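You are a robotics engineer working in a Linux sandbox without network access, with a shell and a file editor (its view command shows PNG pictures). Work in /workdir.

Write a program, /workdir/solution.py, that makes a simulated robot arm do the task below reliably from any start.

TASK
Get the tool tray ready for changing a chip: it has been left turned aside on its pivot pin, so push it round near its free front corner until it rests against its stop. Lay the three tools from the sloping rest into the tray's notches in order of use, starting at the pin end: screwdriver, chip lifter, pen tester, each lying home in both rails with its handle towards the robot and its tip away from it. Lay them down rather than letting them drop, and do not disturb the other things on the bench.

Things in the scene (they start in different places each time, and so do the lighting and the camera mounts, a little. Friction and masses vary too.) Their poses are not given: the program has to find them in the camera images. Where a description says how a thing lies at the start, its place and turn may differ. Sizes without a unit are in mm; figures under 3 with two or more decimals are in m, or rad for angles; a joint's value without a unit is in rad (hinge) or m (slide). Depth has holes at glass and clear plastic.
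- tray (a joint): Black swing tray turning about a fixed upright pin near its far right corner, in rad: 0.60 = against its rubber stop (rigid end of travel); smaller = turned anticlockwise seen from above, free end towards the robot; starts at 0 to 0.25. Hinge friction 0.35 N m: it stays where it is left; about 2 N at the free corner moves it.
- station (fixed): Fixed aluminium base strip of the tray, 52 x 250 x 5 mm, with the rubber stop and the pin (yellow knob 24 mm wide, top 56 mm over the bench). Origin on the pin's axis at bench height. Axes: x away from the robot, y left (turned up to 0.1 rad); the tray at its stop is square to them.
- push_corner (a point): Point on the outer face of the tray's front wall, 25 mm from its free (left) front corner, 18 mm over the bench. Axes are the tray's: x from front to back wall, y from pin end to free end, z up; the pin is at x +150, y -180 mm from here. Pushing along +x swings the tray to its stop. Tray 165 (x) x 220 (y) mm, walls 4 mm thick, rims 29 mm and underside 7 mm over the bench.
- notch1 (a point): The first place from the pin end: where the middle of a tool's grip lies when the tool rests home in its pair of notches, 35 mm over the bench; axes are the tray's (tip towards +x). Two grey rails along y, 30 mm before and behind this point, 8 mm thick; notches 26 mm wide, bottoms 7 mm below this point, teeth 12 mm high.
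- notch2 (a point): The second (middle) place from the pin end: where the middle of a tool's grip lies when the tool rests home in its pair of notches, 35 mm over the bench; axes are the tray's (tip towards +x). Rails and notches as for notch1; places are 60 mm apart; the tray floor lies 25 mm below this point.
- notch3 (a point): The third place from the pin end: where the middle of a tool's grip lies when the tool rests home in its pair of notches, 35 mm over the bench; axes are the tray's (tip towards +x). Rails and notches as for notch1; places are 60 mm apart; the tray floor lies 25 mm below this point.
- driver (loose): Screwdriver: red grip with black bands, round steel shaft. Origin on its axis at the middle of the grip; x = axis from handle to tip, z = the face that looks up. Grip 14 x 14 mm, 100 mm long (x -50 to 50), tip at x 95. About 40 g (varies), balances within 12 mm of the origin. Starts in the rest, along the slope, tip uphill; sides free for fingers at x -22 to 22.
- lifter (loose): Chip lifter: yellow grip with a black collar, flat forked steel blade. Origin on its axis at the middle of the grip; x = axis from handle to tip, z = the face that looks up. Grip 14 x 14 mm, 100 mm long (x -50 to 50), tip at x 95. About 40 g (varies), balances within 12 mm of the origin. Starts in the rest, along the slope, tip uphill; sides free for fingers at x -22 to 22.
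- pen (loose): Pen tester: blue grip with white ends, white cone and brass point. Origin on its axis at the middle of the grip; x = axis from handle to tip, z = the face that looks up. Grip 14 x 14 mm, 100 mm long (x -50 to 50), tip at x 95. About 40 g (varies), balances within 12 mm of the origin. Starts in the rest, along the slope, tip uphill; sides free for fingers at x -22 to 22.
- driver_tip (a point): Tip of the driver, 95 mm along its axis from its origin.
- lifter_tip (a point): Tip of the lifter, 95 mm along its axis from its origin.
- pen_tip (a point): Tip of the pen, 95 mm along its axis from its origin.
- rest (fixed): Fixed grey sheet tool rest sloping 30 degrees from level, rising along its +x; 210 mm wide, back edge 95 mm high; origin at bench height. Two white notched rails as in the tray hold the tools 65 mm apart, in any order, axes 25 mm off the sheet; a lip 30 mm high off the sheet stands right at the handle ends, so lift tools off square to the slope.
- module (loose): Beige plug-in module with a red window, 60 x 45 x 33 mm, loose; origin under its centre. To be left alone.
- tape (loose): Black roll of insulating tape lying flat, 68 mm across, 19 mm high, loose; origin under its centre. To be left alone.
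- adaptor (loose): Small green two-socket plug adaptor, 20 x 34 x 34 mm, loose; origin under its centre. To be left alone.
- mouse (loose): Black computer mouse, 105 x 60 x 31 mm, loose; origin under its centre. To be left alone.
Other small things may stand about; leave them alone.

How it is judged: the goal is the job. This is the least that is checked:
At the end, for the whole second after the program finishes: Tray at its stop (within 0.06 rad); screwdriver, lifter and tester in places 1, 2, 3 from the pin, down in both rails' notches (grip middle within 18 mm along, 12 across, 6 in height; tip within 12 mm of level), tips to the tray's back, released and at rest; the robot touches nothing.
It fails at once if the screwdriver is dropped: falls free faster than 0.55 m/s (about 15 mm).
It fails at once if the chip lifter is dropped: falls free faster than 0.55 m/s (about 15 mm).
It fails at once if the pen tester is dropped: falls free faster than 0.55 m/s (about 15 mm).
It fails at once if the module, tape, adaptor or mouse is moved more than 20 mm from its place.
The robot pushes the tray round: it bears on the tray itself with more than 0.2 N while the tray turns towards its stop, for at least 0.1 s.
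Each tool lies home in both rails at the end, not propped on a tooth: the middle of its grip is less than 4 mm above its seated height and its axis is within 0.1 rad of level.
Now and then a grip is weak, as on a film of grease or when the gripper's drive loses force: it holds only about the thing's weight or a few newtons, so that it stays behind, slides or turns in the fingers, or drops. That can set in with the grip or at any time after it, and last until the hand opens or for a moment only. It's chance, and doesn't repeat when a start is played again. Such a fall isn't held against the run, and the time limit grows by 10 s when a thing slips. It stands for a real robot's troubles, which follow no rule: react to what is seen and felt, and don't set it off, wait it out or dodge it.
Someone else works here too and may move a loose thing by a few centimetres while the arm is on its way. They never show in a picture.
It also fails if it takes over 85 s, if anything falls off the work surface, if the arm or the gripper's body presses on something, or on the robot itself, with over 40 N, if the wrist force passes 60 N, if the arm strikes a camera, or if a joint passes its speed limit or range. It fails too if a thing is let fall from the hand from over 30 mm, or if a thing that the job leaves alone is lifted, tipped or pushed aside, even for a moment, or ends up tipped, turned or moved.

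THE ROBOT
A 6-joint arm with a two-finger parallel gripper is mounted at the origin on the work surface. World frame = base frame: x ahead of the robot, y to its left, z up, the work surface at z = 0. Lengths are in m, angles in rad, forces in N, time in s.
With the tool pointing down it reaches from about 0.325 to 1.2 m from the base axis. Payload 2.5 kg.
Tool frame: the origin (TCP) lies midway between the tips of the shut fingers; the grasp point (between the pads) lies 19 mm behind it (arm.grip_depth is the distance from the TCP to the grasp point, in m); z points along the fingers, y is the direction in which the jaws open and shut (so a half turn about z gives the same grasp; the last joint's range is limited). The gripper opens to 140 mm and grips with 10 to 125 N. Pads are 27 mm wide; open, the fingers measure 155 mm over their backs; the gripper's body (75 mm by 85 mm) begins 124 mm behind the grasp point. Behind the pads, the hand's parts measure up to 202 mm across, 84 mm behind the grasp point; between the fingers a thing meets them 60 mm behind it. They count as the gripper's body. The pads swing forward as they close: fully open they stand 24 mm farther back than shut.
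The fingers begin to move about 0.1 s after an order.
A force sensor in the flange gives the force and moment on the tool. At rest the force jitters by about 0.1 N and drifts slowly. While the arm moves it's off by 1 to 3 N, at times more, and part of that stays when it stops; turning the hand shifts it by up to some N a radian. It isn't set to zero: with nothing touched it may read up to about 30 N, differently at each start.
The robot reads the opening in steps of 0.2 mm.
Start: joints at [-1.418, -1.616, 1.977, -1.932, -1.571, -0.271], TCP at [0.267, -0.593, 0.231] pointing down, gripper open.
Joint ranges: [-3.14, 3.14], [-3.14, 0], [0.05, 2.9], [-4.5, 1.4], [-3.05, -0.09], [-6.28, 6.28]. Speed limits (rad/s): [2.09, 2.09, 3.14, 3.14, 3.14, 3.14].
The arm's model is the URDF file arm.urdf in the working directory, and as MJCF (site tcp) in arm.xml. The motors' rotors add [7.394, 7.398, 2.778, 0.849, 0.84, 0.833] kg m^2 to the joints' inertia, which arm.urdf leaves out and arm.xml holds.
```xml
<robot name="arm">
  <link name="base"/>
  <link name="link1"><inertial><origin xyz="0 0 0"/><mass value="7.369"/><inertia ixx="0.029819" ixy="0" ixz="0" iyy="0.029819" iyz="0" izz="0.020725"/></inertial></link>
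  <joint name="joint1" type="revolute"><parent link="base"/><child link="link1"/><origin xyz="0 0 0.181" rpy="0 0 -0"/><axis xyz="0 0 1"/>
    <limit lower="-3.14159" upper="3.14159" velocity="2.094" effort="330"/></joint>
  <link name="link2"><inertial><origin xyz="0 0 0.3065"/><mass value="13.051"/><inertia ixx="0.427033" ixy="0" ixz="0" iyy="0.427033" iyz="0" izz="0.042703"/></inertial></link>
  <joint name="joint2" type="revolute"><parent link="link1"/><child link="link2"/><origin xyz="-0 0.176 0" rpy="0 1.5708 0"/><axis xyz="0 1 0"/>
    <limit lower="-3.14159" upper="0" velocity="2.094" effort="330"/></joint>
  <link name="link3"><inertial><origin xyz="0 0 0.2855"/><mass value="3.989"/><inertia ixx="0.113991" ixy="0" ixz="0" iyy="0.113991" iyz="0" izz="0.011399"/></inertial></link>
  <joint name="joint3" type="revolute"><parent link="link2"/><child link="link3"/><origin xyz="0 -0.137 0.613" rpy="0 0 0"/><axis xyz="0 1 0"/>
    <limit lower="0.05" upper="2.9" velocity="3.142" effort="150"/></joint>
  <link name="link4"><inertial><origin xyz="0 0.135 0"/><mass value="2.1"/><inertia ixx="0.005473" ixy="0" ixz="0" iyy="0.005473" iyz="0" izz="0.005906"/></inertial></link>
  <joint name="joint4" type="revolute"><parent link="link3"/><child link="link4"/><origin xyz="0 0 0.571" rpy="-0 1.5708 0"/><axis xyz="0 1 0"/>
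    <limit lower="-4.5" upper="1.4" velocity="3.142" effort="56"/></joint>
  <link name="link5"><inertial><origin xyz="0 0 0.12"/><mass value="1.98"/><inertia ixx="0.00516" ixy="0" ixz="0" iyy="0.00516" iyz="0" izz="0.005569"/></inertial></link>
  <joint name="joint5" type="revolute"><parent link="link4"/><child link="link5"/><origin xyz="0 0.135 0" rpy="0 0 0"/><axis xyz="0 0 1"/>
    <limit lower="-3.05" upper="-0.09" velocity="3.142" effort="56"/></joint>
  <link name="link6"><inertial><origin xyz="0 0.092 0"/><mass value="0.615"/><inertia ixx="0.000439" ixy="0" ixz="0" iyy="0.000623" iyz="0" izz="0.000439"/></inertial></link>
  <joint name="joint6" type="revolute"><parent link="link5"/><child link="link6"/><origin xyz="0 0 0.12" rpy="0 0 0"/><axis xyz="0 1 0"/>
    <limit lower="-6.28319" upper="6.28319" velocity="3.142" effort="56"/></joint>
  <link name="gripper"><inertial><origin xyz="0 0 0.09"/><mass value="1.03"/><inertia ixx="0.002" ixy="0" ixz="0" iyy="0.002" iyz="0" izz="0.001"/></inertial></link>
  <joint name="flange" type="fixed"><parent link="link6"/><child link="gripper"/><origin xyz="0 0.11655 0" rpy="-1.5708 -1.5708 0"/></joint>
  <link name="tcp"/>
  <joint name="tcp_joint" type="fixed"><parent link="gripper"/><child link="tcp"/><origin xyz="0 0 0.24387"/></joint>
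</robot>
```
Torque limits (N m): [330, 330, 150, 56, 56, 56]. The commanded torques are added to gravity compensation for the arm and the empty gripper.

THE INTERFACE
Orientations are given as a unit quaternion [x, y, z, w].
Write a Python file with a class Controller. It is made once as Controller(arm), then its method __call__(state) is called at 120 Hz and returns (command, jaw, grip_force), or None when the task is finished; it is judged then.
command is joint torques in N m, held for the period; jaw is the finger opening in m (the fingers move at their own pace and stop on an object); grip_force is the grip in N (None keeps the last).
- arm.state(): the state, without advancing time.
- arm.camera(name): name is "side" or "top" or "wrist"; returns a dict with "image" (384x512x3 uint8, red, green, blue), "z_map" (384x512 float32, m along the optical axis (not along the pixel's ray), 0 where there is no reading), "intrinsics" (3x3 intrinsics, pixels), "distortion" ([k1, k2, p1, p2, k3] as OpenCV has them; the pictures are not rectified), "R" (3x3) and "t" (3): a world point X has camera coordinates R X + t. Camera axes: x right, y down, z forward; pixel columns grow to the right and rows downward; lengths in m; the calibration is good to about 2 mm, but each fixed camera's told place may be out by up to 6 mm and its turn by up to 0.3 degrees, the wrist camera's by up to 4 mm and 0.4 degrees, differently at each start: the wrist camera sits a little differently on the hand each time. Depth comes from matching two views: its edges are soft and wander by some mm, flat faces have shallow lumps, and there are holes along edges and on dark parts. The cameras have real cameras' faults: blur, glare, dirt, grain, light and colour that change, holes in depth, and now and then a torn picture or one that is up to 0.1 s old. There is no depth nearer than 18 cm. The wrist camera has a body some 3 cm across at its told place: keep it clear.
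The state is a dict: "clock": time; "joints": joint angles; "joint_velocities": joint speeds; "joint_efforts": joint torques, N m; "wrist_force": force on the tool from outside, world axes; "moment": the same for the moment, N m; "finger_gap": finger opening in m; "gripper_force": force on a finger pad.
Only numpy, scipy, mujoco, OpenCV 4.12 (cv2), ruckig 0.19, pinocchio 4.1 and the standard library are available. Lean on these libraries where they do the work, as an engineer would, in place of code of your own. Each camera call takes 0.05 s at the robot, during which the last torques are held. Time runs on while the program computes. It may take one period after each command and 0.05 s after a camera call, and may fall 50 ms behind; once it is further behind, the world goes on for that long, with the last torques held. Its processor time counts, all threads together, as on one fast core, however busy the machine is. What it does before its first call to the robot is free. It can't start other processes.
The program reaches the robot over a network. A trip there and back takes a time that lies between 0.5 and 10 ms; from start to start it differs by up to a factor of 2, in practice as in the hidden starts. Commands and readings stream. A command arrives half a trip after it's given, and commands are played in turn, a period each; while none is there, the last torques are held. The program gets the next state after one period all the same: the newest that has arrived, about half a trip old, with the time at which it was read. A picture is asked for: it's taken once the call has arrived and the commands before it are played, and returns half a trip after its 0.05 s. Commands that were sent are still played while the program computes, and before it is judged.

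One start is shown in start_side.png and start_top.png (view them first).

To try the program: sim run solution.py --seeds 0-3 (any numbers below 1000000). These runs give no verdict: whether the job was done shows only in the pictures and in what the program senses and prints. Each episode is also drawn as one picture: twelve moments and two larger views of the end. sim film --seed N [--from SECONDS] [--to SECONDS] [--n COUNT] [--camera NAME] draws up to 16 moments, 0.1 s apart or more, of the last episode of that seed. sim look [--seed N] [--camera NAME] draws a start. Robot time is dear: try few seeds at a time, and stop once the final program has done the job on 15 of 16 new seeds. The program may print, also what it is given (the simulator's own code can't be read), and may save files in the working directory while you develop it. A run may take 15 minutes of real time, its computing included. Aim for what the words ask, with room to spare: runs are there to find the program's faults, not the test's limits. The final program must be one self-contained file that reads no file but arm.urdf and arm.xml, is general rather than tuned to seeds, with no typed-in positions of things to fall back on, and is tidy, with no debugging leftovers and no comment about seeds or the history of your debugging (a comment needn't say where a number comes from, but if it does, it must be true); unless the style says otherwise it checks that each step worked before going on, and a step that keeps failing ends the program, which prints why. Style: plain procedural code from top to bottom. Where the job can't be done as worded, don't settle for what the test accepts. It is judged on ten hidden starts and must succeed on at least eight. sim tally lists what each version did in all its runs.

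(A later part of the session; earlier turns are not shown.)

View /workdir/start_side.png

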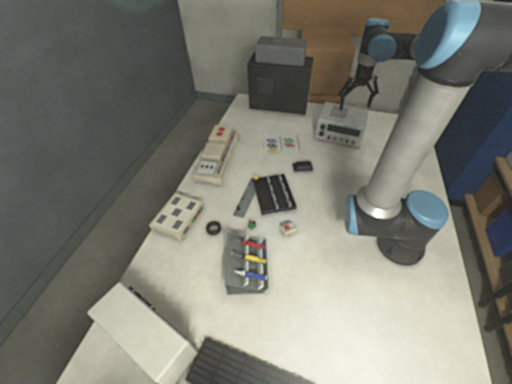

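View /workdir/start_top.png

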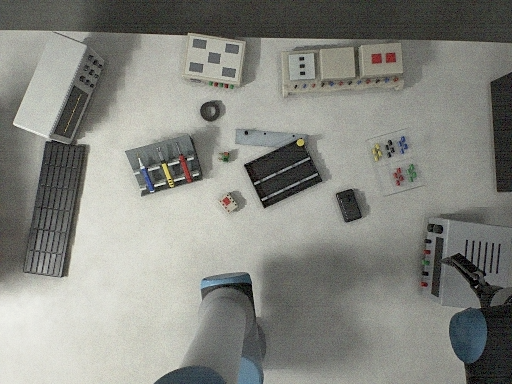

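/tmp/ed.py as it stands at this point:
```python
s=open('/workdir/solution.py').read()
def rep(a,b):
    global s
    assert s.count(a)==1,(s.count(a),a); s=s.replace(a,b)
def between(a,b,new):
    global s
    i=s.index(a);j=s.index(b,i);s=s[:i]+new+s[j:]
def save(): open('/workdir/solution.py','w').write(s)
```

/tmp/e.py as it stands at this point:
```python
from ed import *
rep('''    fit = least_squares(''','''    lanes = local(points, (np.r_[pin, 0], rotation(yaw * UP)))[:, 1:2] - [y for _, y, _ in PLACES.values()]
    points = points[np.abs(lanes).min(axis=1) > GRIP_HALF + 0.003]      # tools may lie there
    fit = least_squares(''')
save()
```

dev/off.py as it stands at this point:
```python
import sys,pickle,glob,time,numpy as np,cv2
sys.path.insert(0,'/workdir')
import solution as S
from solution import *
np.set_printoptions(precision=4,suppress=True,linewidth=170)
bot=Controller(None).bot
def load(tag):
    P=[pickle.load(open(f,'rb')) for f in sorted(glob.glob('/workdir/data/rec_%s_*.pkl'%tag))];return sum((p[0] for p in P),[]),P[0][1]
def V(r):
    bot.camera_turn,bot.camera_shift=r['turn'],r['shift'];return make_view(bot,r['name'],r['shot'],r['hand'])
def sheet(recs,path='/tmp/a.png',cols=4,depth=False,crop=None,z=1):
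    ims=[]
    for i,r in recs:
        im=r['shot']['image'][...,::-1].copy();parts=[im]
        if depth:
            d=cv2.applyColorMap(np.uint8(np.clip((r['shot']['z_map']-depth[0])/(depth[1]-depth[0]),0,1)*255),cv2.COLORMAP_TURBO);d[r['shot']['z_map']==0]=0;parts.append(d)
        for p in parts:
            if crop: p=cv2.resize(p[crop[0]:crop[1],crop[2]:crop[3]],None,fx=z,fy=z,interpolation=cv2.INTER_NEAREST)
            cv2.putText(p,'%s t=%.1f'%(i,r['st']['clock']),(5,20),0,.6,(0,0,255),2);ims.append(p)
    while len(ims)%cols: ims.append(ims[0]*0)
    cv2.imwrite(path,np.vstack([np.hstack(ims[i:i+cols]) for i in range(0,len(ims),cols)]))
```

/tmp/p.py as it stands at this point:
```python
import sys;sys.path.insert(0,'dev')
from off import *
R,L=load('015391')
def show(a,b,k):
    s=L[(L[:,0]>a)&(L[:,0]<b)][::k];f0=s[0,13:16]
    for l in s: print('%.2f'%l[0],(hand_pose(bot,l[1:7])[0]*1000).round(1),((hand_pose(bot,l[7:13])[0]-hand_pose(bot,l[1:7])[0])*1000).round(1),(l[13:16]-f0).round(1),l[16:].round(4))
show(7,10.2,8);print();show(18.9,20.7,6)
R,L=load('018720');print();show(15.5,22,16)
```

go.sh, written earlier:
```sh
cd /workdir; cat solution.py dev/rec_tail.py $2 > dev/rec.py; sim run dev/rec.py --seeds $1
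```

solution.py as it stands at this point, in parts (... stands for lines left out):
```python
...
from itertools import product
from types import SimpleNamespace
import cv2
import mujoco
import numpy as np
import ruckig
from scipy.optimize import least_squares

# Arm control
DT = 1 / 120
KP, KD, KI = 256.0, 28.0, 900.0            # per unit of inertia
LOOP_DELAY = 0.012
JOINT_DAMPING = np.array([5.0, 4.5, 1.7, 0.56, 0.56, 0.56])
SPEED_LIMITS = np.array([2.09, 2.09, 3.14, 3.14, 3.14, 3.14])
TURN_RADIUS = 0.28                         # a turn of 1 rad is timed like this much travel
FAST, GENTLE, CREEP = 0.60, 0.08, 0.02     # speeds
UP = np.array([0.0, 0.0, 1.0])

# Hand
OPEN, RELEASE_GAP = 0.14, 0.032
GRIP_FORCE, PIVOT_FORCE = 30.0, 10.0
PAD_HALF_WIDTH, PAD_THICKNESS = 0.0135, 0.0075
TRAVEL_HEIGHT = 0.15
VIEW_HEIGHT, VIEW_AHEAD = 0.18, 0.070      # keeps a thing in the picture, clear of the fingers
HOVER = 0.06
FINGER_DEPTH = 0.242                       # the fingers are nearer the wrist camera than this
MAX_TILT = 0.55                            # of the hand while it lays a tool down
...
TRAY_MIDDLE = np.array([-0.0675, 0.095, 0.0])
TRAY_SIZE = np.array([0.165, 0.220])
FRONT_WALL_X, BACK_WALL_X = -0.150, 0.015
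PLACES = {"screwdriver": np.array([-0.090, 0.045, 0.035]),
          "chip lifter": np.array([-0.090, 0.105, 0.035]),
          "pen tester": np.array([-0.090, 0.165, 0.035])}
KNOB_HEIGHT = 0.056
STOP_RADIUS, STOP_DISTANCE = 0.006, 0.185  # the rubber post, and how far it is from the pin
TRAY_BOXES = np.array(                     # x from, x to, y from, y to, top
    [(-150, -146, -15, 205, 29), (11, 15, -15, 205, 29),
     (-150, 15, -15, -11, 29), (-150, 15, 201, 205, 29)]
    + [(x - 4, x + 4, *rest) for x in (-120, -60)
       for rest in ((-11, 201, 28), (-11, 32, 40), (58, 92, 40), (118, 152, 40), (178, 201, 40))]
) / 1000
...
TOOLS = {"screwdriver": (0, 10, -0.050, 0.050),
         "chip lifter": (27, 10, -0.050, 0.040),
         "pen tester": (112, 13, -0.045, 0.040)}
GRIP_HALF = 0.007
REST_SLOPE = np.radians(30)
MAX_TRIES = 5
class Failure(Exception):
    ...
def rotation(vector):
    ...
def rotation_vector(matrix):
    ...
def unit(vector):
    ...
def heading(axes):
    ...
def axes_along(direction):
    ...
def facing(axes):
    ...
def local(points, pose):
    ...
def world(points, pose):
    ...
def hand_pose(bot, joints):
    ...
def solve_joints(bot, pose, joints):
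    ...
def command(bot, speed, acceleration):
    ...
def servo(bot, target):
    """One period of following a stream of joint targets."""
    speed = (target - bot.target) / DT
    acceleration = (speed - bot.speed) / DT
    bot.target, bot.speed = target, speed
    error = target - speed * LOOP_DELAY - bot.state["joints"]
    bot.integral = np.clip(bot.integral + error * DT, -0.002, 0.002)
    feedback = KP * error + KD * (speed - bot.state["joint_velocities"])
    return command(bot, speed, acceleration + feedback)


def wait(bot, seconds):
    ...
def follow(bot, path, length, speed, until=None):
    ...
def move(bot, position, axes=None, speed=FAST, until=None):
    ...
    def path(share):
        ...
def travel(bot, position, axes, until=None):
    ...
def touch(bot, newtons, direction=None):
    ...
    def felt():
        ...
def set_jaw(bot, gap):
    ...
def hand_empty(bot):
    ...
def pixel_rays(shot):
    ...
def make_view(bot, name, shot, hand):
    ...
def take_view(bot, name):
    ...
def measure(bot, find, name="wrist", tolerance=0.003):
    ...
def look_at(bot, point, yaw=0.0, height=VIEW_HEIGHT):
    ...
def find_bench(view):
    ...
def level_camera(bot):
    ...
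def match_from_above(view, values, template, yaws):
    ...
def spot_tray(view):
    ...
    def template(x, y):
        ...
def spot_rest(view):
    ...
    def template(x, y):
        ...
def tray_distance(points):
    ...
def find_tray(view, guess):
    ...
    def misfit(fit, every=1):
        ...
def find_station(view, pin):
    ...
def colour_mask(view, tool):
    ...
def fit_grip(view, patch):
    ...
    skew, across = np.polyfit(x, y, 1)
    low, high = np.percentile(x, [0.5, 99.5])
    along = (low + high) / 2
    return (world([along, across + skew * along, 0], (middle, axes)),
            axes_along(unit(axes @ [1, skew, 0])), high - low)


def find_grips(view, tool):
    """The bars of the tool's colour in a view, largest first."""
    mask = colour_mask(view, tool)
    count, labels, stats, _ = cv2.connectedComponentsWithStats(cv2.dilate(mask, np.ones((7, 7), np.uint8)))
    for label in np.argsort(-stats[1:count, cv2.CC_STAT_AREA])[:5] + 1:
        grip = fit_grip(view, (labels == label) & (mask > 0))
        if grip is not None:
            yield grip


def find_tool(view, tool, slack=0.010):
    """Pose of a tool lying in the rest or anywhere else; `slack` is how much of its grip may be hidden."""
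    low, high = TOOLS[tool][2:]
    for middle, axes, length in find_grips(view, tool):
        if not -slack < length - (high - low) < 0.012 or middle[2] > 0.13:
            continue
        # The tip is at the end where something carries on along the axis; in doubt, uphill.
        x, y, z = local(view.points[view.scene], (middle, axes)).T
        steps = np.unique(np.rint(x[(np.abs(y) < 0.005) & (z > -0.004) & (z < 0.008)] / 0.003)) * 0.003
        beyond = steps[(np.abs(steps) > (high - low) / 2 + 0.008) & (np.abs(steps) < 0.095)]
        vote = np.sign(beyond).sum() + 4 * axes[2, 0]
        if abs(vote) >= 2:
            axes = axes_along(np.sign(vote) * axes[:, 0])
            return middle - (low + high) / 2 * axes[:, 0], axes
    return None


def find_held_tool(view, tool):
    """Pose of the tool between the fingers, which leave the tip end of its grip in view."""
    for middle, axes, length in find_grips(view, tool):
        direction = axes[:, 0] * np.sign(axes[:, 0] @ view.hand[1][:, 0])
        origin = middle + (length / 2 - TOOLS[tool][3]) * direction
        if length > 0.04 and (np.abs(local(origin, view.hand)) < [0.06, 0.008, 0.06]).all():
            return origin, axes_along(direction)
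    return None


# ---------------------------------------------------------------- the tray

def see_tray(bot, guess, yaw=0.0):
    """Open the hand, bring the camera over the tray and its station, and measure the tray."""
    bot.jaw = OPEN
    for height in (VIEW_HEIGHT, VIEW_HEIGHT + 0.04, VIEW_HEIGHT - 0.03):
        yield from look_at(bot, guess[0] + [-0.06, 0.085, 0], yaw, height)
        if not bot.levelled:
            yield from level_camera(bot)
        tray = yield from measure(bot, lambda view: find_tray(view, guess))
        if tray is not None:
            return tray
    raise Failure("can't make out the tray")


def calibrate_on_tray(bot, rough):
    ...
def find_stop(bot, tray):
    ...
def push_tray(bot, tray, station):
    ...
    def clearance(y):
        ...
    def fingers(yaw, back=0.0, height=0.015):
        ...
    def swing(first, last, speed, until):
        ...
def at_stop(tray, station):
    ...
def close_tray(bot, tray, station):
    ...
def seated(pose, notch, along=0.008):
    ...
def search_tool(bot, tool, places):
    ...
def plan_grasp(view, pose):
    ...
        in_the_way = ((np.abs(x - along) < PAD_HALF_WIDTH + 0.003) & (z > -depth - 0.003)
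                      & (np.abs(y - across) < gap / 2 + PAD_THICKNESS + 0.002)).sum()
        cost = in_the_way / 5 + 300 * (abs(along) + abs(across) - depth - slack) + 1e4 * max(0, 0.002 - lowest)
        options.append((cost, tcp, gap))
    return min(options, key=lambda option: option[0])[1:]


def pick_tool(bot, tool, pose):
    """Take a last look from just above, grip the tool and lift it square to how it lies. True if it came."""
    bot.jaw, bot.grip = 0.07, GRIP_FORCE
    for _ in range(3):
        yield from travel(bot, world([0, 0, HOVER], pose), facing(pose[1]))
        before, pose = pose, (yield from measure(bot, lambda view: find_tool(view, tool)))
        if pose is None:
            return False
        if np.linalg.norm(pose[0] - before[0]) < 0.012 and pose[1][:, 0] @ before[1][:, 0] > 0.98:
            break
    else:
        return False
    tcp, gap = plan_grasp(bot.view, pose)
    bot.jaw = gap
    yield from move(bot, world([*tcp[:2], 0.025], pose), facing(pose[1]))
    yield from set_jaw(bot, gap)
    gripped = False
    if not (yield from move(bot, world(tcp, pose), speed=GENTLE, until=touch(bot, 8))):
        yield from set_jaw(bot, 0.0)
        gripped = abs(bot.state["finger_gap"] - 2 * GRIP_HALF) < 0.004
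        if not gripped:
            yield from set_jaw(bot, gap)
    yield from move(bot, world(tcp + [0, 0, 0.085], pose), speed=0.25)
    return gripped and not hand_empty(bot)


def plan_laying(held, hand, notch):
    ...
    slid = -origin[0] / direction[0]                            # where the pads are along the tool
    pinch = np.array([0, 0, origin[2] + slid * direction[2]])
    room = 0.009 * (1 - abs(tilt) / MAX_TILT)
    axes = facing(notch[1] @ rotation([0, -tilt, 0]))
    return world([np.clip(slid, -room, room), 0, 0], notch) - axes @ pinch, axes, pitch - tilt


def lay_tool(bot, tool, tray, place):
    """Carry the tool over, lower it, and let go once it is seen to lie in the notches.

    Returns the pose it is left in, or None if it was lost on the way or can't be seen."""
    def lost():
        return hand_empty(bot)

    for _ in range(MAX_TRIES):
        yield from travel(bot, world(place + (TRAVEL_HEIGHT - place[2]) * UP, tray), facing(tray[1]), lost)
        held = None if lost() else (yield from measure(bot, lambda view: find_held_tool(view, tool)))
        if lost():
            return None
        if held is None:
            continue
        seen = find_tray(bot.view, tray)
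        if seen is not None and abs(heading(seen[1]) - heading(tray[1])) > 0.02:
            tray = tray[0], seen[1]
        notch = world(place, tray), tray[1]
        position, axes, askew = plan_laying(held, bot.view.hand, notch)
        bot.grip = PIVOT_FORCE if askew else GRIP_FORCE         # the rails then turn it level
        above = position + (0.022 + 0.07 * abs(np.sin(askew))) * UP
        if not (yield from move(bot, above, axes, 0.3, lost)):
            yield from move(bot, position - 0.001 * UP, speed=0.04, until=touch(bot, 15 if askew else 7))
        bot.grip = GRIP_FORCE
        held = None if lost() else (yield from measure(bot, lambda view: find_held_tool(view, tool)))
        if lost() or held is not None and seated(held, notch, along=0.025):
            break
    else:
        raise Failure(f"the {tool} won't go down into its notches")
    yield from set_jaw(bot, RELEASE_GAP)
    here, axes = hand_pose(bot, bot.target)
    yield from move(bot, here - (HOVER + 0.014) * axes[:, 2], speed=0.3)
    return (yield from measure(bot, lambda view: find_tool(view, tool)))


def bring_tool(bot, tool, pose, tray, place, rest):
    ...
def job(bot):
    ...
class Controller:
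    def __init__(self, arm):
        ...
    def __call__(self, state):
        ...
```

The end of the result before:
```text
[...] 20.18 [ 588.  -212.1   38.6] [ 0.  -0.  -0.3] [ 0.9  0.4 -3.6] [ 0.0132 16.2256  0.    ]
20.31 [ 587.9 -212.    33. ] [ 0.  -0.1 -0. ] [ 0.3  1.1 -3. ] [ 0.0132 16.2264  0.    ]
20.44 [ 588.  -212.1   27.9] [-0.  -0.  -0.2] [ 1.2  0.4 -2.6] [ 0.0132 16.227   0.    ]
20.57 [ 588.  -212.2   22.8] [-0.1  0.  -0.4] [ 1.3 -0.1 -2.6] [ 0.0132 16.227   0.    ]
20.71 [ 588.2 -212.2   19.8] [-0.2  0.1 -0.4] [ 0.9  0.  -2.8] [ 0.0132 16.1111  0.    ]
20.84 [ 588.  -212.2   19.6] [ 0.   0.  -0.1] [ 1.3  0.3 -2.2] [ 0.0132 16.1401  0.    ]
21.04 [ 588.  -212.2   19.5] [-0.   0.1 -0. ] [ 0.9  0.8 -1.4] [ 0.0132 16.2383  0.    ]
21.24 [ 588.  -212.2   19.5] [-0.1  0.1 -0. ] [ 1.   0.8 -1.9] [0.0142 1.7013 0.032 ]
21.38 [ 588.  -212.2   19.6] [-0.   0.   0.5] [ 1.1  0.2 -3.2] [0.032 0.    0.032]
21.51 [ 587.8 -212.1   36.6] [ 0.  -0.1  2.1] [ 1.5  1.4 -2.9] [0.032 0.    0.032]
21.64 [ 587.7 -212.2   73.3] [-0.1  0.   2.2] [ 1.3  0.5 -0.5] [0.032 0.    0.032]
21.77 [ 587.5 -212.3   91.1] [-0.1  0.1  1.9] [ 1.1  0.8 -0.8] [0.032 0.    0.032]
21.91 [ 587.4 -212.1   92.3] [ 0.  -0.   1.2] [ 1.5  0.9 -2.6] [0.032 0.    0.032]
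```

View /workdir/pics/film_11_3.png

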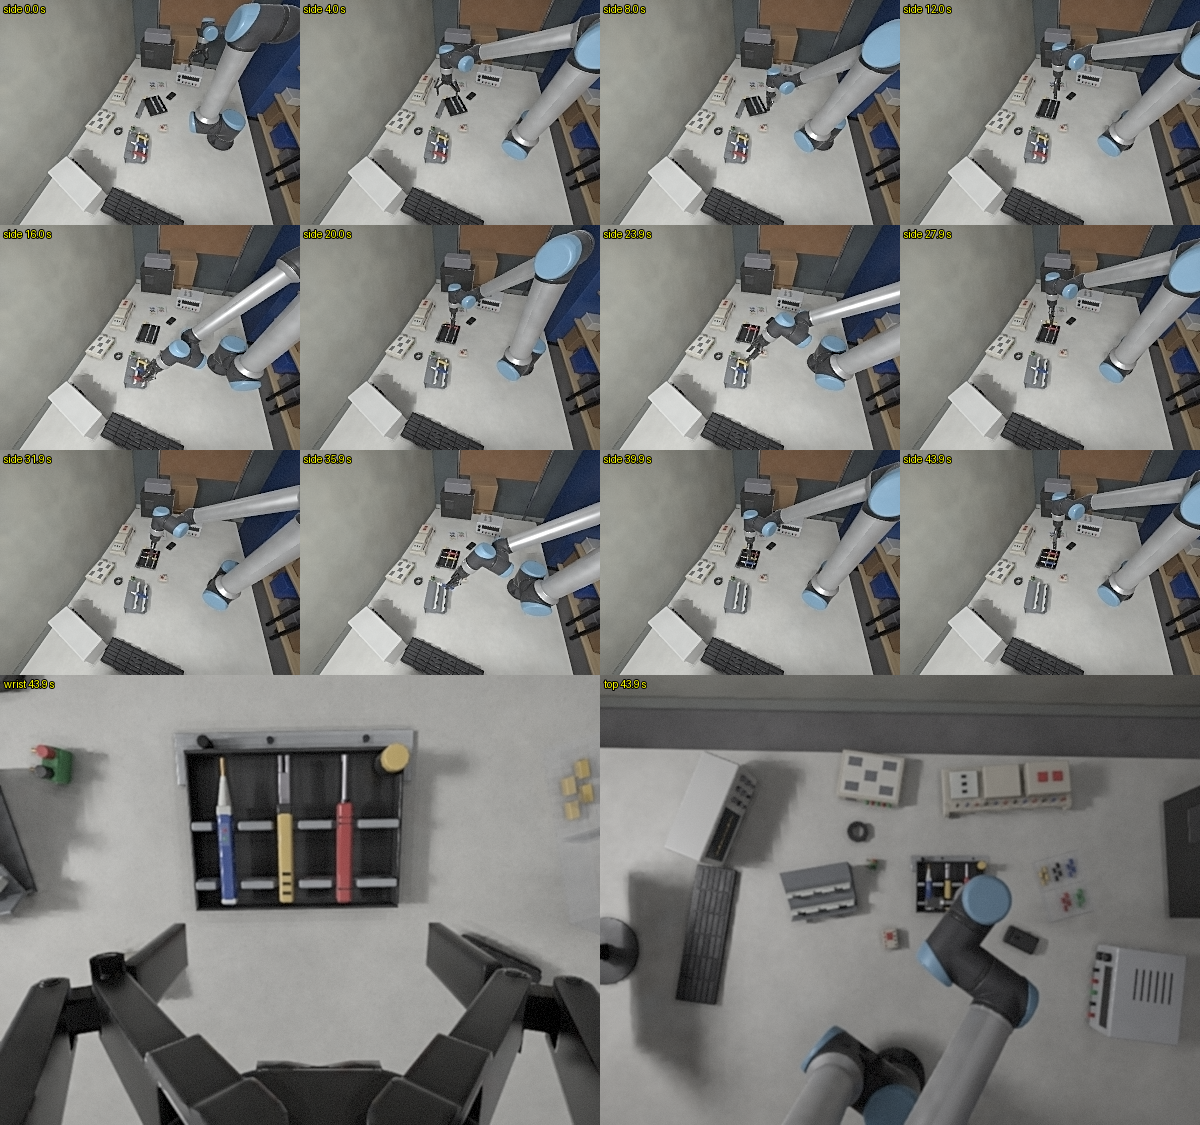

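```bash
cd /workdir; cat > /tmp/e.py <<'E'
from ed import *
rep("LOOP_DELAY = 0.012\n","LOOP_DELAY = 0.013                         # from a command to the reading that shows it\n")
rep('''    error = target - speed * LOOP_DELAY - bot.state["joints"]
''','''    error = target - speed * (LOOP_DELAY + DT / 2) - bot.state["joints"]
''')
rep('KD * (speed - bot.state["joint_velocities"])','KD * (speed - acceleration * LOOP_DELAY - bot.state["joint_velocities"])')
rep('''        if not (yield from move(bot, above, axes, 0.3, lost)):
            yield from move(bot, position - 0.001 * UP, speed=0.04, until=touch(bot, 15 if askew else 7))
''','''        if not (yield from move(bot, above, axes, 0.3, lost)):
            yield from lower(bot, position, 14 if askew else 5)
''')
rep('''def lay_tool(''','''def lower(bot, position, newtons):
    """Go down to a position, the last bit slowly, and stop pressing if something is met on the way."""
    yield from wait(bot, 0.05)
    felt = touch(bot, newtons)
    if not (yield from move(bot, position + 0.003 * UP, speed=0.035, until=felt)):
        yield from move(bot, position - 0.001 * UP, speed=0.008, until=felt)
    yield from move(bot, hand_pose(bot, bot.state["joints"])[0])


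def lay_tool(''')
rep("0.006, 0.185 ","0.007, 0.185 ")
save()
E
python3 /tmp/e.py
cat > dev/fault_drop.py <<'E'

# development only: let each of the first tools go in mid-carry
_n = {'k': 0}
_lay = lay_tool
def lay_tool(bot, tool, tray, place):
    _n['k'] += 1
    g = _lay(bot, tool, tray, place); y0 = hand_pose(bot, bot.target)[0][1]; y1 = world(place, tray)[1]
    share = {1: 0.15 + 0.8 * (abs(tray[0][0]) * 1e4 % 1), 4: 0.15 + 0.8 * (abs(tray[0][1]) * 1e4 % 1)}.get(_n['k']); t0 = None
    while True:
        try: out = next(g)
        except StopIteration as e: return e.value
        if share and t0 is None and (hand_pose(bot, bot.target)[0][1] - y0) / (y1 - y0) > share:
            t0 = bot.state['clock']; EV.append('FAULT drop %.2f' % share)
        if t0 and bot.state['clock'] < t0 + 0.2: out = (out[0], 0.018, out[2])
        yield out
E
sh dev/go.sh 6-8 dev/fault_drop.py
```

```text
seed 6: ran (42.03 s, 0.1 s of it while the program computed)
  peaks (forces smoothed over 0.04 s; joint_speed as a share of its limit): {'wrist_N': 9.09, 'joint_speed': 0.69}
  printed:
    The screwdriver is not in its place yet; trying again.
    Done: the tray is at its stop and the three tools lie in their places.
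    5.2/10 calibrate_on_tray (array([ 0.6632, -0.1765]), np.float64(0.328), array([ 0.0005, -0.0008,  0.0009]))
    5.6/12 find_stop -0.031
    9.5/12 follow ('cut', array([0.5066, 0.0095, 0.015 ]), -0.0)
    11.4/14 close_tray (array([ 0.6638, -0.1762]), np.float64(-0.025))
    FAULT drop 0.92
    18.1/19 measure None
    18.1/19 lay_tool ('screwdriver', None, None)
    19.2/21 search_tool ('screwdriver', array([ 0.5765, -0.1277,  0.0347]), array([ 1.    , -0.0079, -0.0052]))
    23.2/23 pick_tool ('chip lifter', True, 0.012879, 23.671870529651642)
    28.5/29 lay_tool ('chip lifter', array([ 0.1, -0.2,  0.6]), array([ 0.009, -0.001]))
    36.4/33 follow ('cut', array([ 0.5781, -0.009 ,  0.0214]), 0.012561)
    38.0/37 lay_tool ('pen tester', array([-0.5, -0. ,  0.4]), array([0.002, 0.002]))
    rec 039025 end 40.7
seed 7: ran (42.01 s, 0.23 s of it while the program computed)
  peaks (forces smoothed over 0.04 s; joint_speed as a share of its limit): {'wrist_N': 10.57, 'joint_speed': 0.69}
  printed:
    The screwdriver is not in its place yet; trying again.
    Done: the tray is at its stop and the three tools lie in their places.
    5.2/10 calibrate_on_tray (array([ 0.689, -0.282]), np.float64(0.474), array([0.0003, 0.0024, 0.0029]))
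    5.6/12 find_stop -0.045
    10.2/12 follow ('cut', array([ 0.5366, -0.0925,  0.015 ]), -0.0)
    12.1/14 close_tray (array([ 0.689 , -0.2822]), np.float64(-0.052))
    FAULT drop 0.74
    18.5/19 measure None
    18.5/19 lay_tool ('screwdriver', None, None)
    19.6/21 search_tool ('screwdriver', array([ 0.6061, -0.2351,  0.0349]), array([ 0.9992, -0.0405,  0.0034]))
    27.2/25 follow ('cut', array([ 0.6053, -0.1727,  0.0203]), 0.012561)
    28.7/29 lay_tool ('chip lifter', array([ 0.1, -1.5, -0.5]), array([ 0.018, -0.003]))
    36.4/33 follow ('cut', array([ 0.607 , -0.1127,  0.0203]), 0.012561)
    38.0/37 lay_tool ('pen tester', array([-0.6, -0.4, -0.4]), array([0.007, 0.006]))
    rec 023085 end 40.6
seed 8: ran (71.44 s, 0.2 s of it while the program computed)
  peaks (forces smoothed over 0.04 s; joint_speed as a share of its limit): {'wrist_N': 8.65, 'joint_speed': 0.7}
  printed:
    The screwdriver is not in its place yet; trying again.
    The pen tester is not in its place yet; trying again.
    The pen tester is not in its place yet; trying again.
    Done: the tray is at its stop and the three tools lie in their places.
    5.3/10 calibrate_on_tray (array([ 0.6857, -0.191 ]), np.float64(0.437), array([0.0015, 0.0022, 0.0004]))
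    5.7/12 find_stop 0.054
    9.7/12 follow ('cut', array([ 0.5132, -0.0091,  0.015 ]), 0.0)
    11.6/14 close_tray (array([ 0.6856, -0.1902]), np.float64(0.052))
    FAULT drop 0.43
    18.0/17 follow ('cut', array([ 0.5927, -0.1464,  0.15  ]), 0.0)
    18.0/17 lay_tool ('screwdriver', None, None)
    19.0/19 search_tool ('screwdriver', array([ 0.5834, -0.0256,  0.0412]), array([ 0.5023, -0.8624, -0.0621]))
       grasp [ 0.     0.    -0.009] 0.032
       held [-0.0003  0.0002 -0.0093] [ 0.9995  0.0315 -0.0045]
    26.0/23 follow ('cut', array([ 0.5936, -0.15  ,  0.0276]), 0.015581999999999999)
    27.6/27 lay_tool ('screwdriver', array([-0.6, -3.9, -0.1]), array([-0.01 ,  0.001]))
    35.3/31 follow ('cut', array([ 0.5906, -0.09  ,  0.021 ]), 0.012561)
    36.9/35 lay_tool ('chip lifter', array([ 1.4, -1.2,  0.1]), array([ 0.011, -0.001]))
    FAULT drop 0.39
    42.7/37 follow ('cut', array([ 0.587 , -0.0293,  0.15  ]), 0.0)
    42.7/37 lay_tool ('pen tester', None, None)
    44.0/41 measure None
    45.6/45 search_tool ('pen tester', array([0.5668, 0.0396, 0.0134]), array([-0.9413, -0.2941, -0.1658]))
       grasp [ 0.     0.    -0.004] 0.04
       held [ 0.0004 -0.0004 -0.005 ] [ 0.9988 -0.0094  0.0487]
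    54.6/50 follow ('cut', array([ 0.587 , -0.0302,  0.0321]), 0.012084)
    56.2/54 lay_tool ('pen tester', array([-4. ,  0.1, -0.2]), array([-0.01,  0.  ]))
    65.8/58 follow ('cut', array([ 0.5866, -0.0302,  0.0208]), 0.012561)
    67.4/62 lay_tool ('pen tester', array([-0.1,  0.2, -0.2]), array([ 0.001, -0.005]))
    rec 056305 end 70.1
seed 6 drawn, picture: /workdir/pics/film_14_6.png
seed 7 drawn, picture: /workdir/pics/film_14_7.png
seed 8 drawn, picture: /workdir/pics/film_14_8.png
3 run
```

```bash
cd /workdir; cat > /tmp/p.py <<'E'
import sys;sys.path.insert(0,'dev')
from off import *
R,L=load('056305')
sheet([(i,R[i]) for i in (18,20,22,24,37,39,43,45,47,49,51,53)])
for i in range(37,48):
    v=V(R[i]);print(i,[(g[0],g[1][:,0],round(g[2],3)) for g in find_grips(v,'pen tester')])
    for middle,axes,length in find_grips(v,'pen tester'):
        x, y, z = local(view.points[view.scene] if 0 else v.points[v.scene], (middle, axes)).T
        print('   ',np.unique(np.rint(x[(np.abs(y) < 0.005) & (z > -0.004) & (z < 0.008)&(abs(x)<.1)&(abs(x)>.045)] / 0.003)) * 3)
E
python3 /tmp/p.py
```

View /tmp/a.png

```text
37 [(array([0.5708, 0.0417, 0.0147]), array([-0.9482, -0.2744, -0.1602]), np.float64(0.085))]
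    [-81. -78. -75. -72. -69. -66. -63. -60. -57. -54. -51. -48. -45.  45.  48.  51.  54.  60.  63.  66.  69.  72.  75.  78.  81.  84.  87.  90.  93.  96.  99.]
38 [(array([0.5708, 0.0417, 0.0149]), array([-0.9484, -0.2737, -0.1603]), np.float64(0.085))]
    [-84. -81. -78. -75. -72. -69. -66. -63. -60. -57. -54. -51. -48. -45.  45.  48.  51.  63.  66.  69.  72.  75.  78.  81.  84.  87.  90.  93.  96.  99.]
39 [(array([0.5708, 0.0418, 0.0147]), array([-0.9474, -0.276 , -0.1618]), np.float64(0.085))]
    [-84. -81. -78. -75. -72. -69. -66. -63. -60. -57. -54. -51. -48. -45.  45.  48.  51.  57.  63.  66.  69.  72.  75.  78.  81.  84.  87.  90.  93.  96.  99.]
40 [(array([0.5708, 0.0417, 0.0148]), array([-0.9491, -0.2739, -0.1555]), np.float64(0.085))]
    [-81. -78. -75. -72. -69. -66. -63. -60. -57. -54. -51. -48. -45.  45.  48.  60.  63.  66.  69.  72.  75.  78.  81.  84.  87.  90.  93.  96.  99.]
41 [(array([0.5691, 0.0403, 0.0138]), array([-0.9422, -0.2923, -0.1638]), np.float64(0.085))]
    [-90. -84. -81. -78. -75. -72. -69. -66. -63. -60. -57. -54. -51. -48. -45.  45.  48.  51.  54.  57.  60.  63.  66.  69.  72.  75.  78.  81.  84.  87.  90.  93.  96.
  99.]
42 [(array([0.5692, 0.0404, 0.0138]), array([-0.9399, -0.297 , -0.1687]), np.float64(0.085))]
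    [-84. -81. -78. -75. -72. -69. -66. -63. -60. -57. -54. -51. -48. -45.  45.  48.  51.  54.  57.  60.  63.  66.  69.  72.  75.  78.  81.  84.  87.  90.  93.  96.  99.]
43 [(array([0.5691, 0.0404, 0.014 ]), array([-0.9447, -0.2884, -0.1562]), np.float64(0.085))]
    [-90. -84. -81. -78. -75. -72. -69. -66. -63. -60. -57. -54. -51. -48. -45.  45.  48.  51.  54.  57.  60.  63.  66.  69.  72.  75.  78.  81.  84.  87.  90.  93.  96.
  99.]
44 [(array([0.5691, 0.0403, 0.0138]), array([-0.9427, -0.2912, -0.1629]), np.float64(0.085))]
    [-84. -81. -78. -75. -72. -69. -66. -63. -60. -57. -54. -51. -48. -45.  45.  48.  51.  54.  57.  60.  63.  66.  69.  72.  75.  78.  81.  84.  87.  90.  93.  96.  99.]
45 [(array([0.5738, 0.0417, 0.0151]), array([0.9443, 0.2845, 0.1655]), np.float64(0.087))]
    [-99. -96. -93. -90. -87. -84. -81. -78. -75. -72. -69. -66. -63. -60. -57. -51. -48. -45.  45.  48.  51.  54.  57.  60.  63.  66.  69.  72.  75.  78.  81.]
46 [(array([0.5737, 0.0416, 0.0152]), array([0.9441, 0.2838, 0.1676]), np.float64(0.087))]
    [-99. -96. -93. -90. -87. -84. -81. -78. -75. -72. -69. -66. -63. -60. -51. -48. -45.  45.  48.  51.  54.  57.  60.  63.  66.  69.  72.  75.  78.  81.  93.]
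47 [(array([0.5736, 0.0416, 0.0152]), array([0.9453, 0.2824, 0.1631]), np.float64(0.087))]
    [-99. -96. -93. -90. -87. -84. -81. -78. -75. -72. -69. -66. -63. -60. -57. -51. -48. -45.  45.  48.  51.  54.  57.  60.  63.  66.  69.  72.  75.  78.  81.]
```

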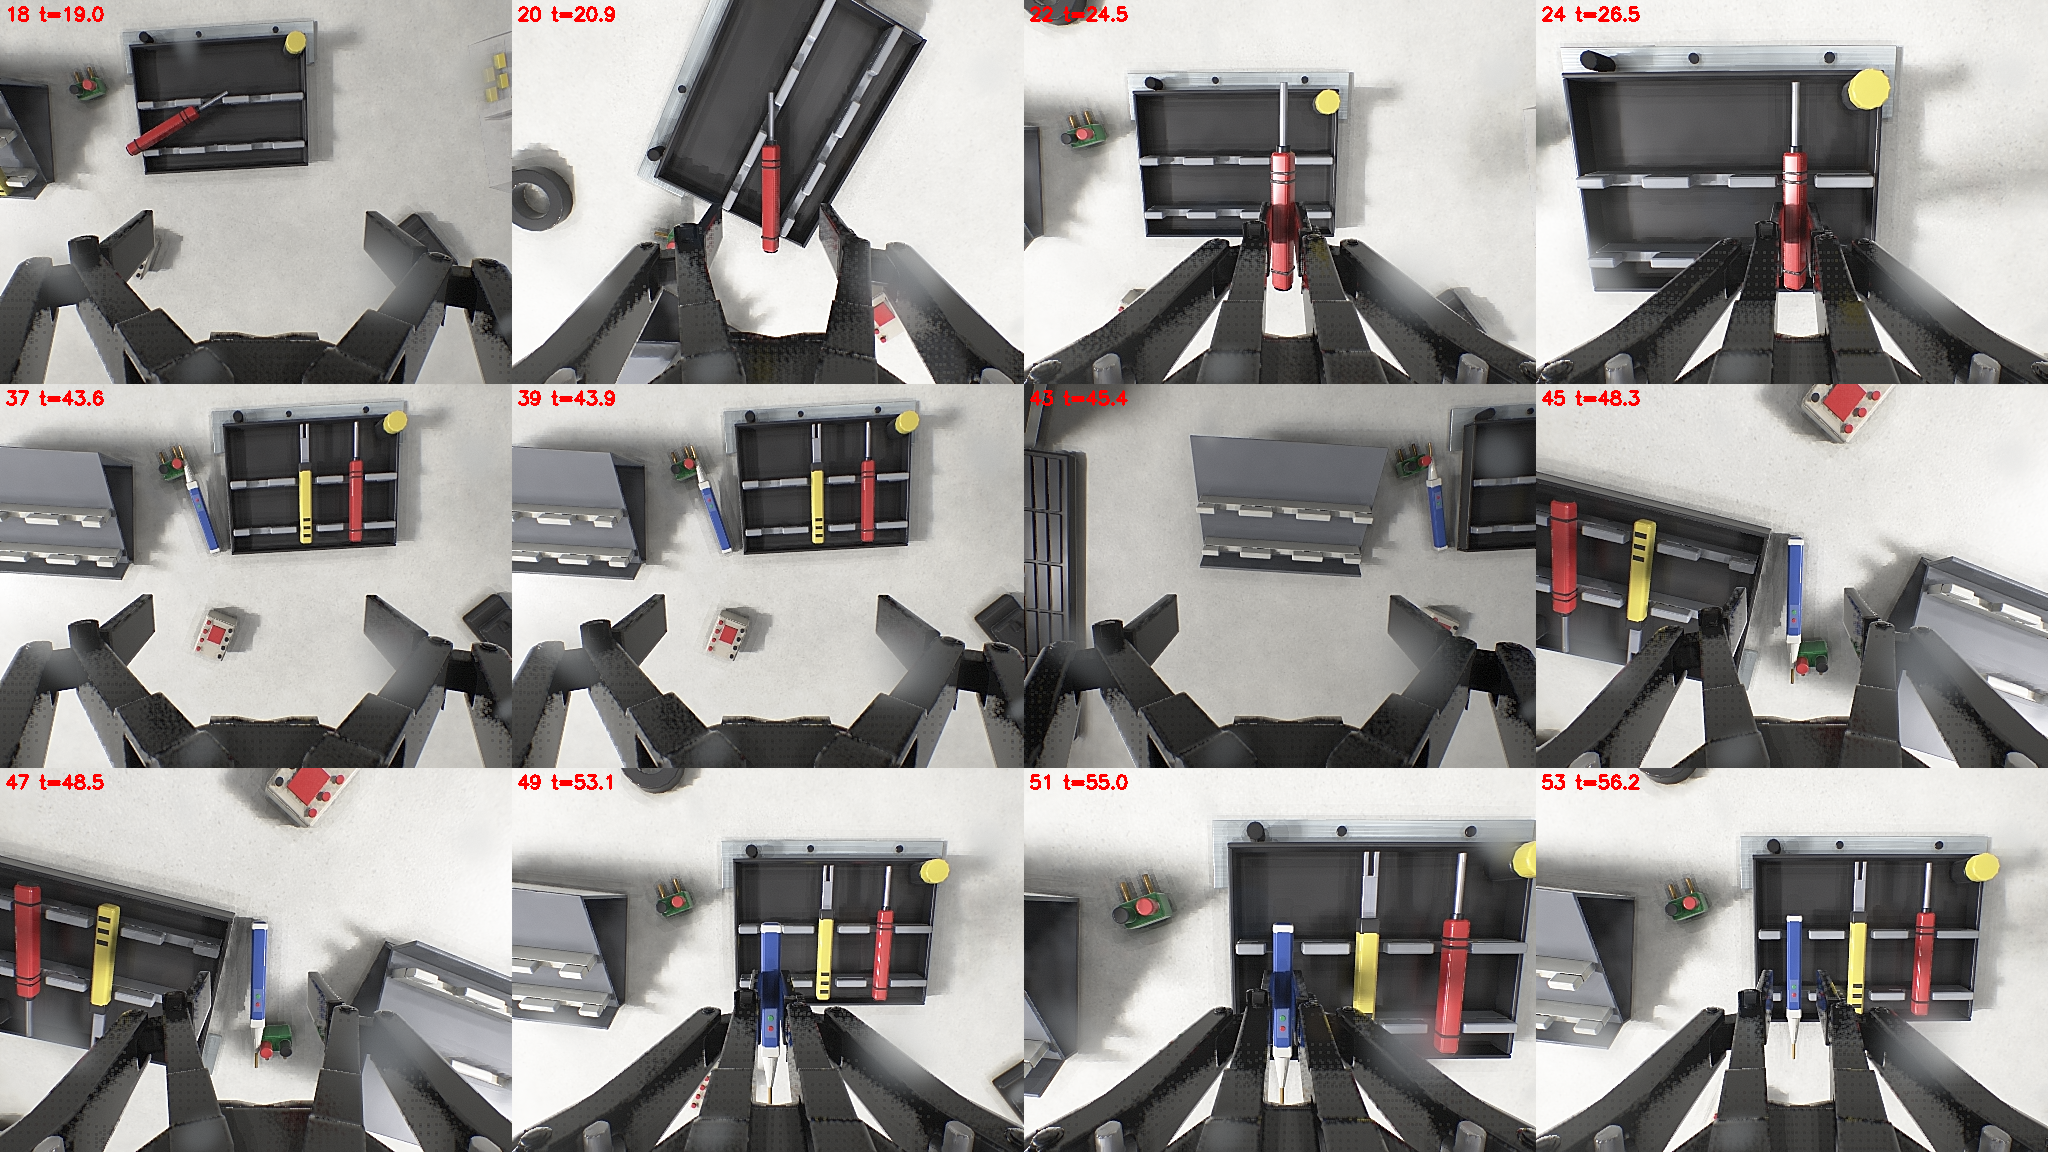

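```bash
cd /workdir; cat > /tmp/e.py <<'E'
from ed import *
between("def find_grips(","def find_held_tool",'''def find_grips(view, tool):
    """The bars of the tool's colour in a view, largest first. Pieces that glare has parted are joined."""
    mask = colour_mask(view, tool)
    count, labels, stats, _ = cv2.connectedComponentsWithStats(cv2.dilate(mask, np.ones((7, 7), np.uint8)))
    patches = [(labels == label) & (mask > 0) for label in np.argsort(-stats[1:count, cv2.CC_STAT_AREA])[:6] + 1]
    patches = [patch for patch in patches if (patch & view.valid).any()]
    middles = np.array([np.median(view.points[patch & view.valid], axis=0) for patch in patches])
    for index, patch in enumerate(patches):
        grip = fit_grip(view, patch)
        if grip is None:
            continue
        in_line = (np.abs(local(middles, grip)) < [0.1 - grip[2] / 2, 0.008, 0.016]).all(axis=1)
        pieces = [patches[other] for other in np.flatnonzero(in_line) if other != index]
        yield (fit_grip(view, np.any([patch] + pieces, axis=0)) or grip) if pieces else grip


def shaft_evidence(view, middle, axes, start):
    """How many 5 mm steps along +x, from `start` on, show a ridge on the axis with lower ground beside it."""
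    points = local(view.points[view.scene], (middle, axes))
    x, y, z = points[(np.abs(points[:, 1]) < 0.016) & (points[:, 0] > start) & (points[:, 0] < 0.1)].T
    count = 0
    for step in np.arange(start, 0.09, 0.005):
        here = np.abs(x - step - 0.0025) < 0.0025
        ridge, beside = z[here & (np.abs(y) < 0.005)], z[here & (np.abs(y) > 0.010)]
        if len(ridge) and len(beside):
            top = np.percentile(ridge, 85)
            count += -0.005 < top < 0.009 and top > np.percentile(beside, 25) + 0.003
    return int(count)


def find_tool(view, tool, slack=0.010):
    """Pose of a tool lying in the rest or anywhere else; `slack` is how much of its grip may be hidden."""
    low, high = TOOLS[tool][2:]
    for middle, axes, length in find_grips(view, tool):
        if not -slack < length - (high - low) < 0.012 or middle[2] > 0.13:
            continue
        # The tip is at the end that has a shaft; in doubt it is uphill, as in the rest.
        ahead, behind = (shaft_evidence(view, middle, axes_along(sign * axes[:, 0]), (high - low) / 2 + 0.008)
                         for sign in (1, -1))
        vote = ahead - behind + 3 * axes[2, 0]
        if abs(vote) >= 1:
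            axes = axes_along(np.sign(vote) * axes[:, 0])
            return middle - (low + high) / 2 * axes[:, 0], axes
    return None


''')
between("def pick_tool(","    tcp, gap = plan_grasp",'''def close_look(bot, tool, pose):
    """The tool's pose from just above it, or from farther back if it is hidden there; None if it is gone."""
    bot.jaw, viewpoints = 0.07, [[0, 0, HOVER], [-0.06, 0, HOVER + 0.05]]
    for _ in range(MAX_TRIES):
        yield from travel(bot, world(viewpoints[0], pose), facing(pose[1]))
        seen = yield from measure(bot, lambda view: find_tool(view, tool))
        if seen is None:
            viewpoints.pop(0)
            if not viewpoints:
                break
        elif np.linalg.norm(seen[0] - pose[0]) < 0.012 and seen[1][:, 0] @ pose[1][:, 0] > 0.98:
            return seen
        else:
            pose = seen
    return None


def pick_tool(bot, tool, pose):
    """Grip the tool and lift it square to how it lies. Returns True if it came along."""
    pose = yield from close_look(bot, tool, pose)
    if pose is None:
        return False
''')
save()
E
python3 /tmp/e.py
cat > /tmp/p.py <<'E'
import sys;sys.path.insert(0,'dev')
from off import *
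import re
se=S.shaft_evidence;ev=[]
def w(*a):
    r=se(*a);ev.append(r);return r
S.shaft_evidence=w
for tag in sys.argv[1:]:
  R,L=load(tag)
  for i,r in enumerate(R):
    if i<14 or (i%2 and i>15) or r['st']['finger_gap']<.02: continue
    v=V(r);o=[]
    for t in TOOLS:
        ev.clear();t0=time.time();p=find_tool(v,t,.025);t0=time.time()-t0;g=next(find_grips(v,t),None)
        o.append('%s %s %s %dms'%(g and round((g[2]-TOOLS[t][3]+TOOLS[t][2])*1000),ev,p and p[1][0,0].round(1),t0*1000))
    print(tag,i,round(r['st']['finger_gap'],2),' | '.join('%-24s'%a for a in o))
E
python3 /tmp/p.py 056305 023085 040108
cat > dev/fault_turn.py <<'E'

# development only: grip off centre and ease the fingers for a moment
_n = {'k': 0}
_lay, _pg2 = lay_tool, plan_grasp
def plan_grasp(view, pose):
    r = _pg2(view, pose)
    if pose[0][2] > .055: return np.array([(-0.010, 0.010, -0.010)[_n['k'] % 3], 0, r[0][2]]), r[1]
    return r
def lay_tool(bot, tool, tray, place):
    _n['k'] += 1; k = _n['k']
    g = _lay(bot, tool, tray, place); t0 = bot.state['clock']
    while True:
        try: out = next(g)
        except StopIteration as e: return e.value
        if k <= 3 and t0 + 1.5 < bot.state['clock'] < t0 + 1.5 + (0.25, 0.15, 0.12)[k - 1]: out = (out[0], (0.01395, 0.0140, 0.0142)[k - 1], out[2])
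        yield out
E
sh dev/go.sh 9-10 dev/fault_turn.py
```

```text
056305 14 0.14 4 [0, 7] 0.9 55ms        | 2 [0, 8] 0.9 44ms        | 0 [1, 7] 0.9 44ms       
056305 15 0.07 1 [0, 7] 0.9 52ms        | -22 [0, 7] 0.9 47ms      | -20 [0, 6] 0.9 38ms     
056305 16 0.07 1 [0, 7] 0.9 44ms        | -22 [0, 7] 0.9 39ms      | -20 [0, 7] 0.9 35ms     
056305 18 0.14 0 [0, 7] 0.5 39ms        | -34 [] None 23ms         | None [] None 6ms        
056305 20 0.07 0 [0, 7] 0.5 43ms        | None [] None 8ms         | None [] None 6ms        
056305 26 0.03 2 [0, 7] 1.0 44ms        | -66 [] None 16ms         | None [] None 6ms        
056305 28 0.07 -81 [] None 11ms         | 2 [0, 8] 0.9 48ms        | 1 [1, 8] 0.9 46ms       
056305 34 0.03 -4 [0, 7] 1.0 47ms       | 0 [0, 8] 1.0 48ms        | None [] None 6ms        
056305 36 0.07 -85 [] None 15ms         | 10 [0, 0] None 47ms      | 2 [2, 6] 0.9 44ms       
056305 38 0.14 1 [0, 7] 1.0 43ms        | 1 [0, 7] 1.0 41ms        | 0 [0, 7] 0.9 47ms       
056305 40 0.14 1 [0, 7] 1.0 52ms        | 2 [0, 7] 1.0 52ms        | 0 [0, 7] 0.9 48ms       
056305 42 0.14 -84 [] None 16ms         | None [] None 11ms        | 0 [1, 7] 0.9 53ms       
056305 44 0.14 -85 [] None 13ms         | None [] None 10ms        | 0 [0, 7] 0.9 52ms       
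056305 46 0.07 3 [7, 0] 1.0 45ms        | 6 [8, 0] 1.0 44ms        | 2 [6, 1] 0.9 39ms       
056305 52 0.03 0 [0, 7] 1.0 48ms        | -5 [0, 8] 1.0 51ms       | 1 [6, 0] -1.0 55ms      
056305 54 0.07 -9 [0, 0] None 56ms      | -24 [0, 0] None 44ms     | 1 [0, 7] -1.0 53ms      
056305 60 0.03 0 [0, 7] 1.0 47ms        | -6 [0, 8] 1.0 40ms       | 1 [0, 8] 1.0 40ms       
056305 62 0.14 2 [0, 7] 1.0 37ms        | 0 [0, 7] 1.0 42ms        | 1 [0, 6] 1.0 42ms       
056305 64 0.14 2 [0, 7] 1.0 46ms        | 0 [0, 7] 1.0 45ms        | 1 [0, 6] 1.0 41ms       
056305 66 0.14 2 [0, 7] 1.0 43ms        | -1 [0, 7] 1.0 40ms       | 1 [0, 6] 1.0 40ms       
056305 68 0.14 2 [0, 7] 1.0 50ms        | 1 [0, 7] 1.0 53ms        | 1 [0, 6] 1.0 47ms       
023085 14 0.14 4 [0, 7] 0.8 55ms        | 0 [0, 8] 0.8 53ms        | 1 [0, 7] 0.8 46ms       
023085 15 0.07 1 [0, 7] 0.8 54ms        | -1 [0, 8] 0.8 52ms       | -20 [0, 6] 0.9 50ms     
023085 16 0.07 1 [0, 7] 0.8 56ms        | -1 [0, 8] 0.8 47ms       | -20 [0, 5] 0.9 38ms     
023085 20 0.14 2 [0, 7] 1.0 51ms        | -34 [] None 20ms         | -29 [] None 15ms        
023085 22 0.07 -67 [] None 32ms         | 1 [0, 8] 0.8 63ms        | -18 [0, 4] 0.8 40ms     
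023085 28 0.03 -3 [0, 7] 1.0 42ms       | 0 [0, 8] 1.0 44ms        | None [] None 10ms       
023085 30 0.07 -86 [] None 19ms         | None [] None 7ms         | 2 [1, 8] 0.8 48ms       
023085 36 0.03 0 [0, 7] 1.0 39ms        | -9 [0, 8] 1.0 45ms       | 2 [1, 6] 1.0 48ms       
023085 38 0.14 1 [0, 7] 1.0 42ms        | 0 [0, 7] 1.0 45ms        | 1 [0, 6] 1.0 49ms       
023085 40 0.14 1 [0, 7] 1.0 51ms        | 0 [0, 8] 1.0 59ms        | 1 [0, 6] 1.0 48ms       
023085 42 0.14 1 [0, 7] 1.0 50ms        | 1 [0, 7] 1.0 50ms        | 1 [0, 6] 1.0 39ms       
023085 44 0.14 1 [0, 7] 1.0 45ms        | 0 [0, 7] 1.0 45ms        | 1 [0, 6] 1.0 43ms       
040108 14 0.14 4 [0, 7] 0.9 55ms        | 3 [0, 8] 0.9 57ms        | 1 [0, 6] 0.9 49ms       
040108 15 0.07 1 [0, 7] 0.9 52ms        | -30 [] None 20ms         | -18 [0, 7] 0.9 52ms     
040108 16 0.07 1 [0, 7] 0.9 53ms        | -30 [] None 16ms         | -18 [0, 7] 0.9 44ms     
040108 22 0.03 1 [0, 7] 1.0 56ms        | -66 [] None 17ms         | None [] None 8ms        
040108 24 0.07 -83 [] None 17ms         | 1 [0, 8] 0.9 51ms        | 1 [2, 7] 0.9 50ms       
040108 30 0.03 -5 [0, 7] 1.0 48ms       | 2 [0, 8] 1.0 49ms        | None [] None 6ms        
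040108 32 0.07 -85 [] None 11ms         | None [] None 9ms         | 1 [1, 6] 0.9 45ms       
040108 38 0.03 2 [0, 7] 1.0 50ms        | -3 [0, 8] 1.0 48ms       | 2 [0, 8] 1.0 52ms       
040108 40 0.14 1 [0, 7] 1.0 51ms        | 2 [0, 8] 1.0 50ms        | 0 [0, 6] 1.0 41ms       
040108 42 0.14 1 [0, 7] 1.0 49ms        | 2 [0, 7] 1.0 39ms        | 1 [0, 6] 1.0 41ms       
040108 44 0.14 1 [0, 7] 1.0 52ms        | 2 [0, 7] 1.0 53ms        | 1 [0, 6] 1.0 51ms       
040108 46 0.14 1 [0, 7] 1.0 54ms        | 2 [0, 7] 1.0 52ms        | 1 [0, 6] 1.0 51ms       
seed 9: ran (50.12 s)
  peaks (forces smoothed over 0.04 s; joint_speed as a share of its limit): {'wrist_N': 28.94, 'joint_speed': 0.7}
  printed:
    The pen tester is not in its place yet; trying again.
    Done: the tray is at its stop and the three tools lie in their places.
    5.1/10 calibrate_on_tray (array([ 0.6641, -0.1828]), np.float64(0.476), array([ 0.0014, -0.0011,  0.0028]))
    5.5/12 find_stop 0.059
    9.7/12 follow ('cut', array([ 0.4919, -0.0111,  0.015 ]), -0.0)
    11.5/14 close_tray (array([ 0.6638, -0.1831]), np.float64(0.052))
       held [ 0.0104 -0.0003 -0.0139] [ 0.9999 -0.0116  0.0123]
    20.3/19 follow ('cut', array([ 0.563 , -0.1434,  0.0205]), 0.012561)
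    21.8/23 lay_tool ('screwdriver', array([ 1.1,  0.3, -0.5]), array([0.001, 0.001]))
       held [-0.0107  0.0005 -0.0138] [1.     0.0025 0.0008]
    29.0/27 follow ('cut', array([ 0.5774, -0.0825,  0.0381]), 0.011288999999999999)
    30.6/31 lay_tool ('chip lifter', array([-2. ,  0.1, -0.5]), array([0.002, 0.002]))
    37.3/37 measure None
    37.3/37 lay_tool ('pen tester', None, None)
    38.4/39 search_tool ('pen tester', array([ 0.5738, -0.0194,  0.0348]), array([ 0.9998, -0.0194, -0.0006]))
       grasp [-0.005  0.    -0.014] 0.04
       held [ 0.0053  0.     -0.0139] [ 0.9999 -0.0098  0.013 ]
    44.6/43 follow ('cut', array([ 0.5601, -0.0233,  0.0205]), 0.012561)
    46.1/47 lay_tool ('pen tester', array([-0.1,  0.2, -0.6]), array([-0.001,  0.002]))
    rec 008425 end 48.8
seed 10: ran (49.91 s)
  peaks (forces smoothed over 0.04 s; joint_speed as a share of its limit): {'wrist_N': 15.49, 'joint_speed': 0.7}
  printed:
    The pen tester is not in its place yet; trying again.
    Done: the tray is at its stop and the three tools lie in their places.
    5.0/10 calibrate_on_tray (array([ 0.7373, -0.2681]), np.float64(0.405), array([ 0.003 ,  0.0028, -0.0009]))
    5.4/12 find_stop -0.073
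    9.7/12 follow ('cut', array([ 0.5883, -0.076 ,  0.015 ]), -0.0)
    11.6/14 close_tray (array([ 0.7378, -0.2683]), np.float64(-0.07))
       held [ 0.0086  0.0001 -0.0125] [ 0.9972 -0.0047  0.0753]
    20.4/19 follow ('cut', array([ 0.6444, -0.2167,  0.0219]), 0.012402)
    22.0/23 lay_tool ('screwdriver', array([ 1.2, -0.4, -0.4]), array([0.015, 0.   ]))
       held [-0.0109  0.0011 -0.0142] [ 0.9996 -0.0252 -0.0135]
    29.4/27 follow ('cut', array([ 0.6639, -0.1579,  0.0239]), 0.012402)
    31.0/31 lay_tool ('chip lifter', array([-1.6, -1.5, -0.3]), array([ 0.011, -0.001]))
       held [ 0.0105  0.0004 -0.0132] [ 0.9998 -0.0169  0.0102]
    37.1/35 follow ('cut', array([ 0.6593, -0.0974,  0.148 ]), 0.0)
    38.2/37 lay_tool ('pen tester', array([2.4, 8.5, 6.8]), array([0.218, 0.191]))
       grasp [ 0.     0.    -0.014] 0.032
    44.3/41 follow ('cut', array([ 0.6591, -0.0974,  0.0206]), 0.012561)
    45.9/45 lay_tool ('pen tester', array([-0.5, -0. , -0.6]), array([ 0.009, -0.002]))
    rec 047130 end 48.5
seed 9 drawn, picture: /workdir/pics/film_16_9.png
seed 10 drawn, picture: /workdir/pics/film_16_10.png
2 run
```

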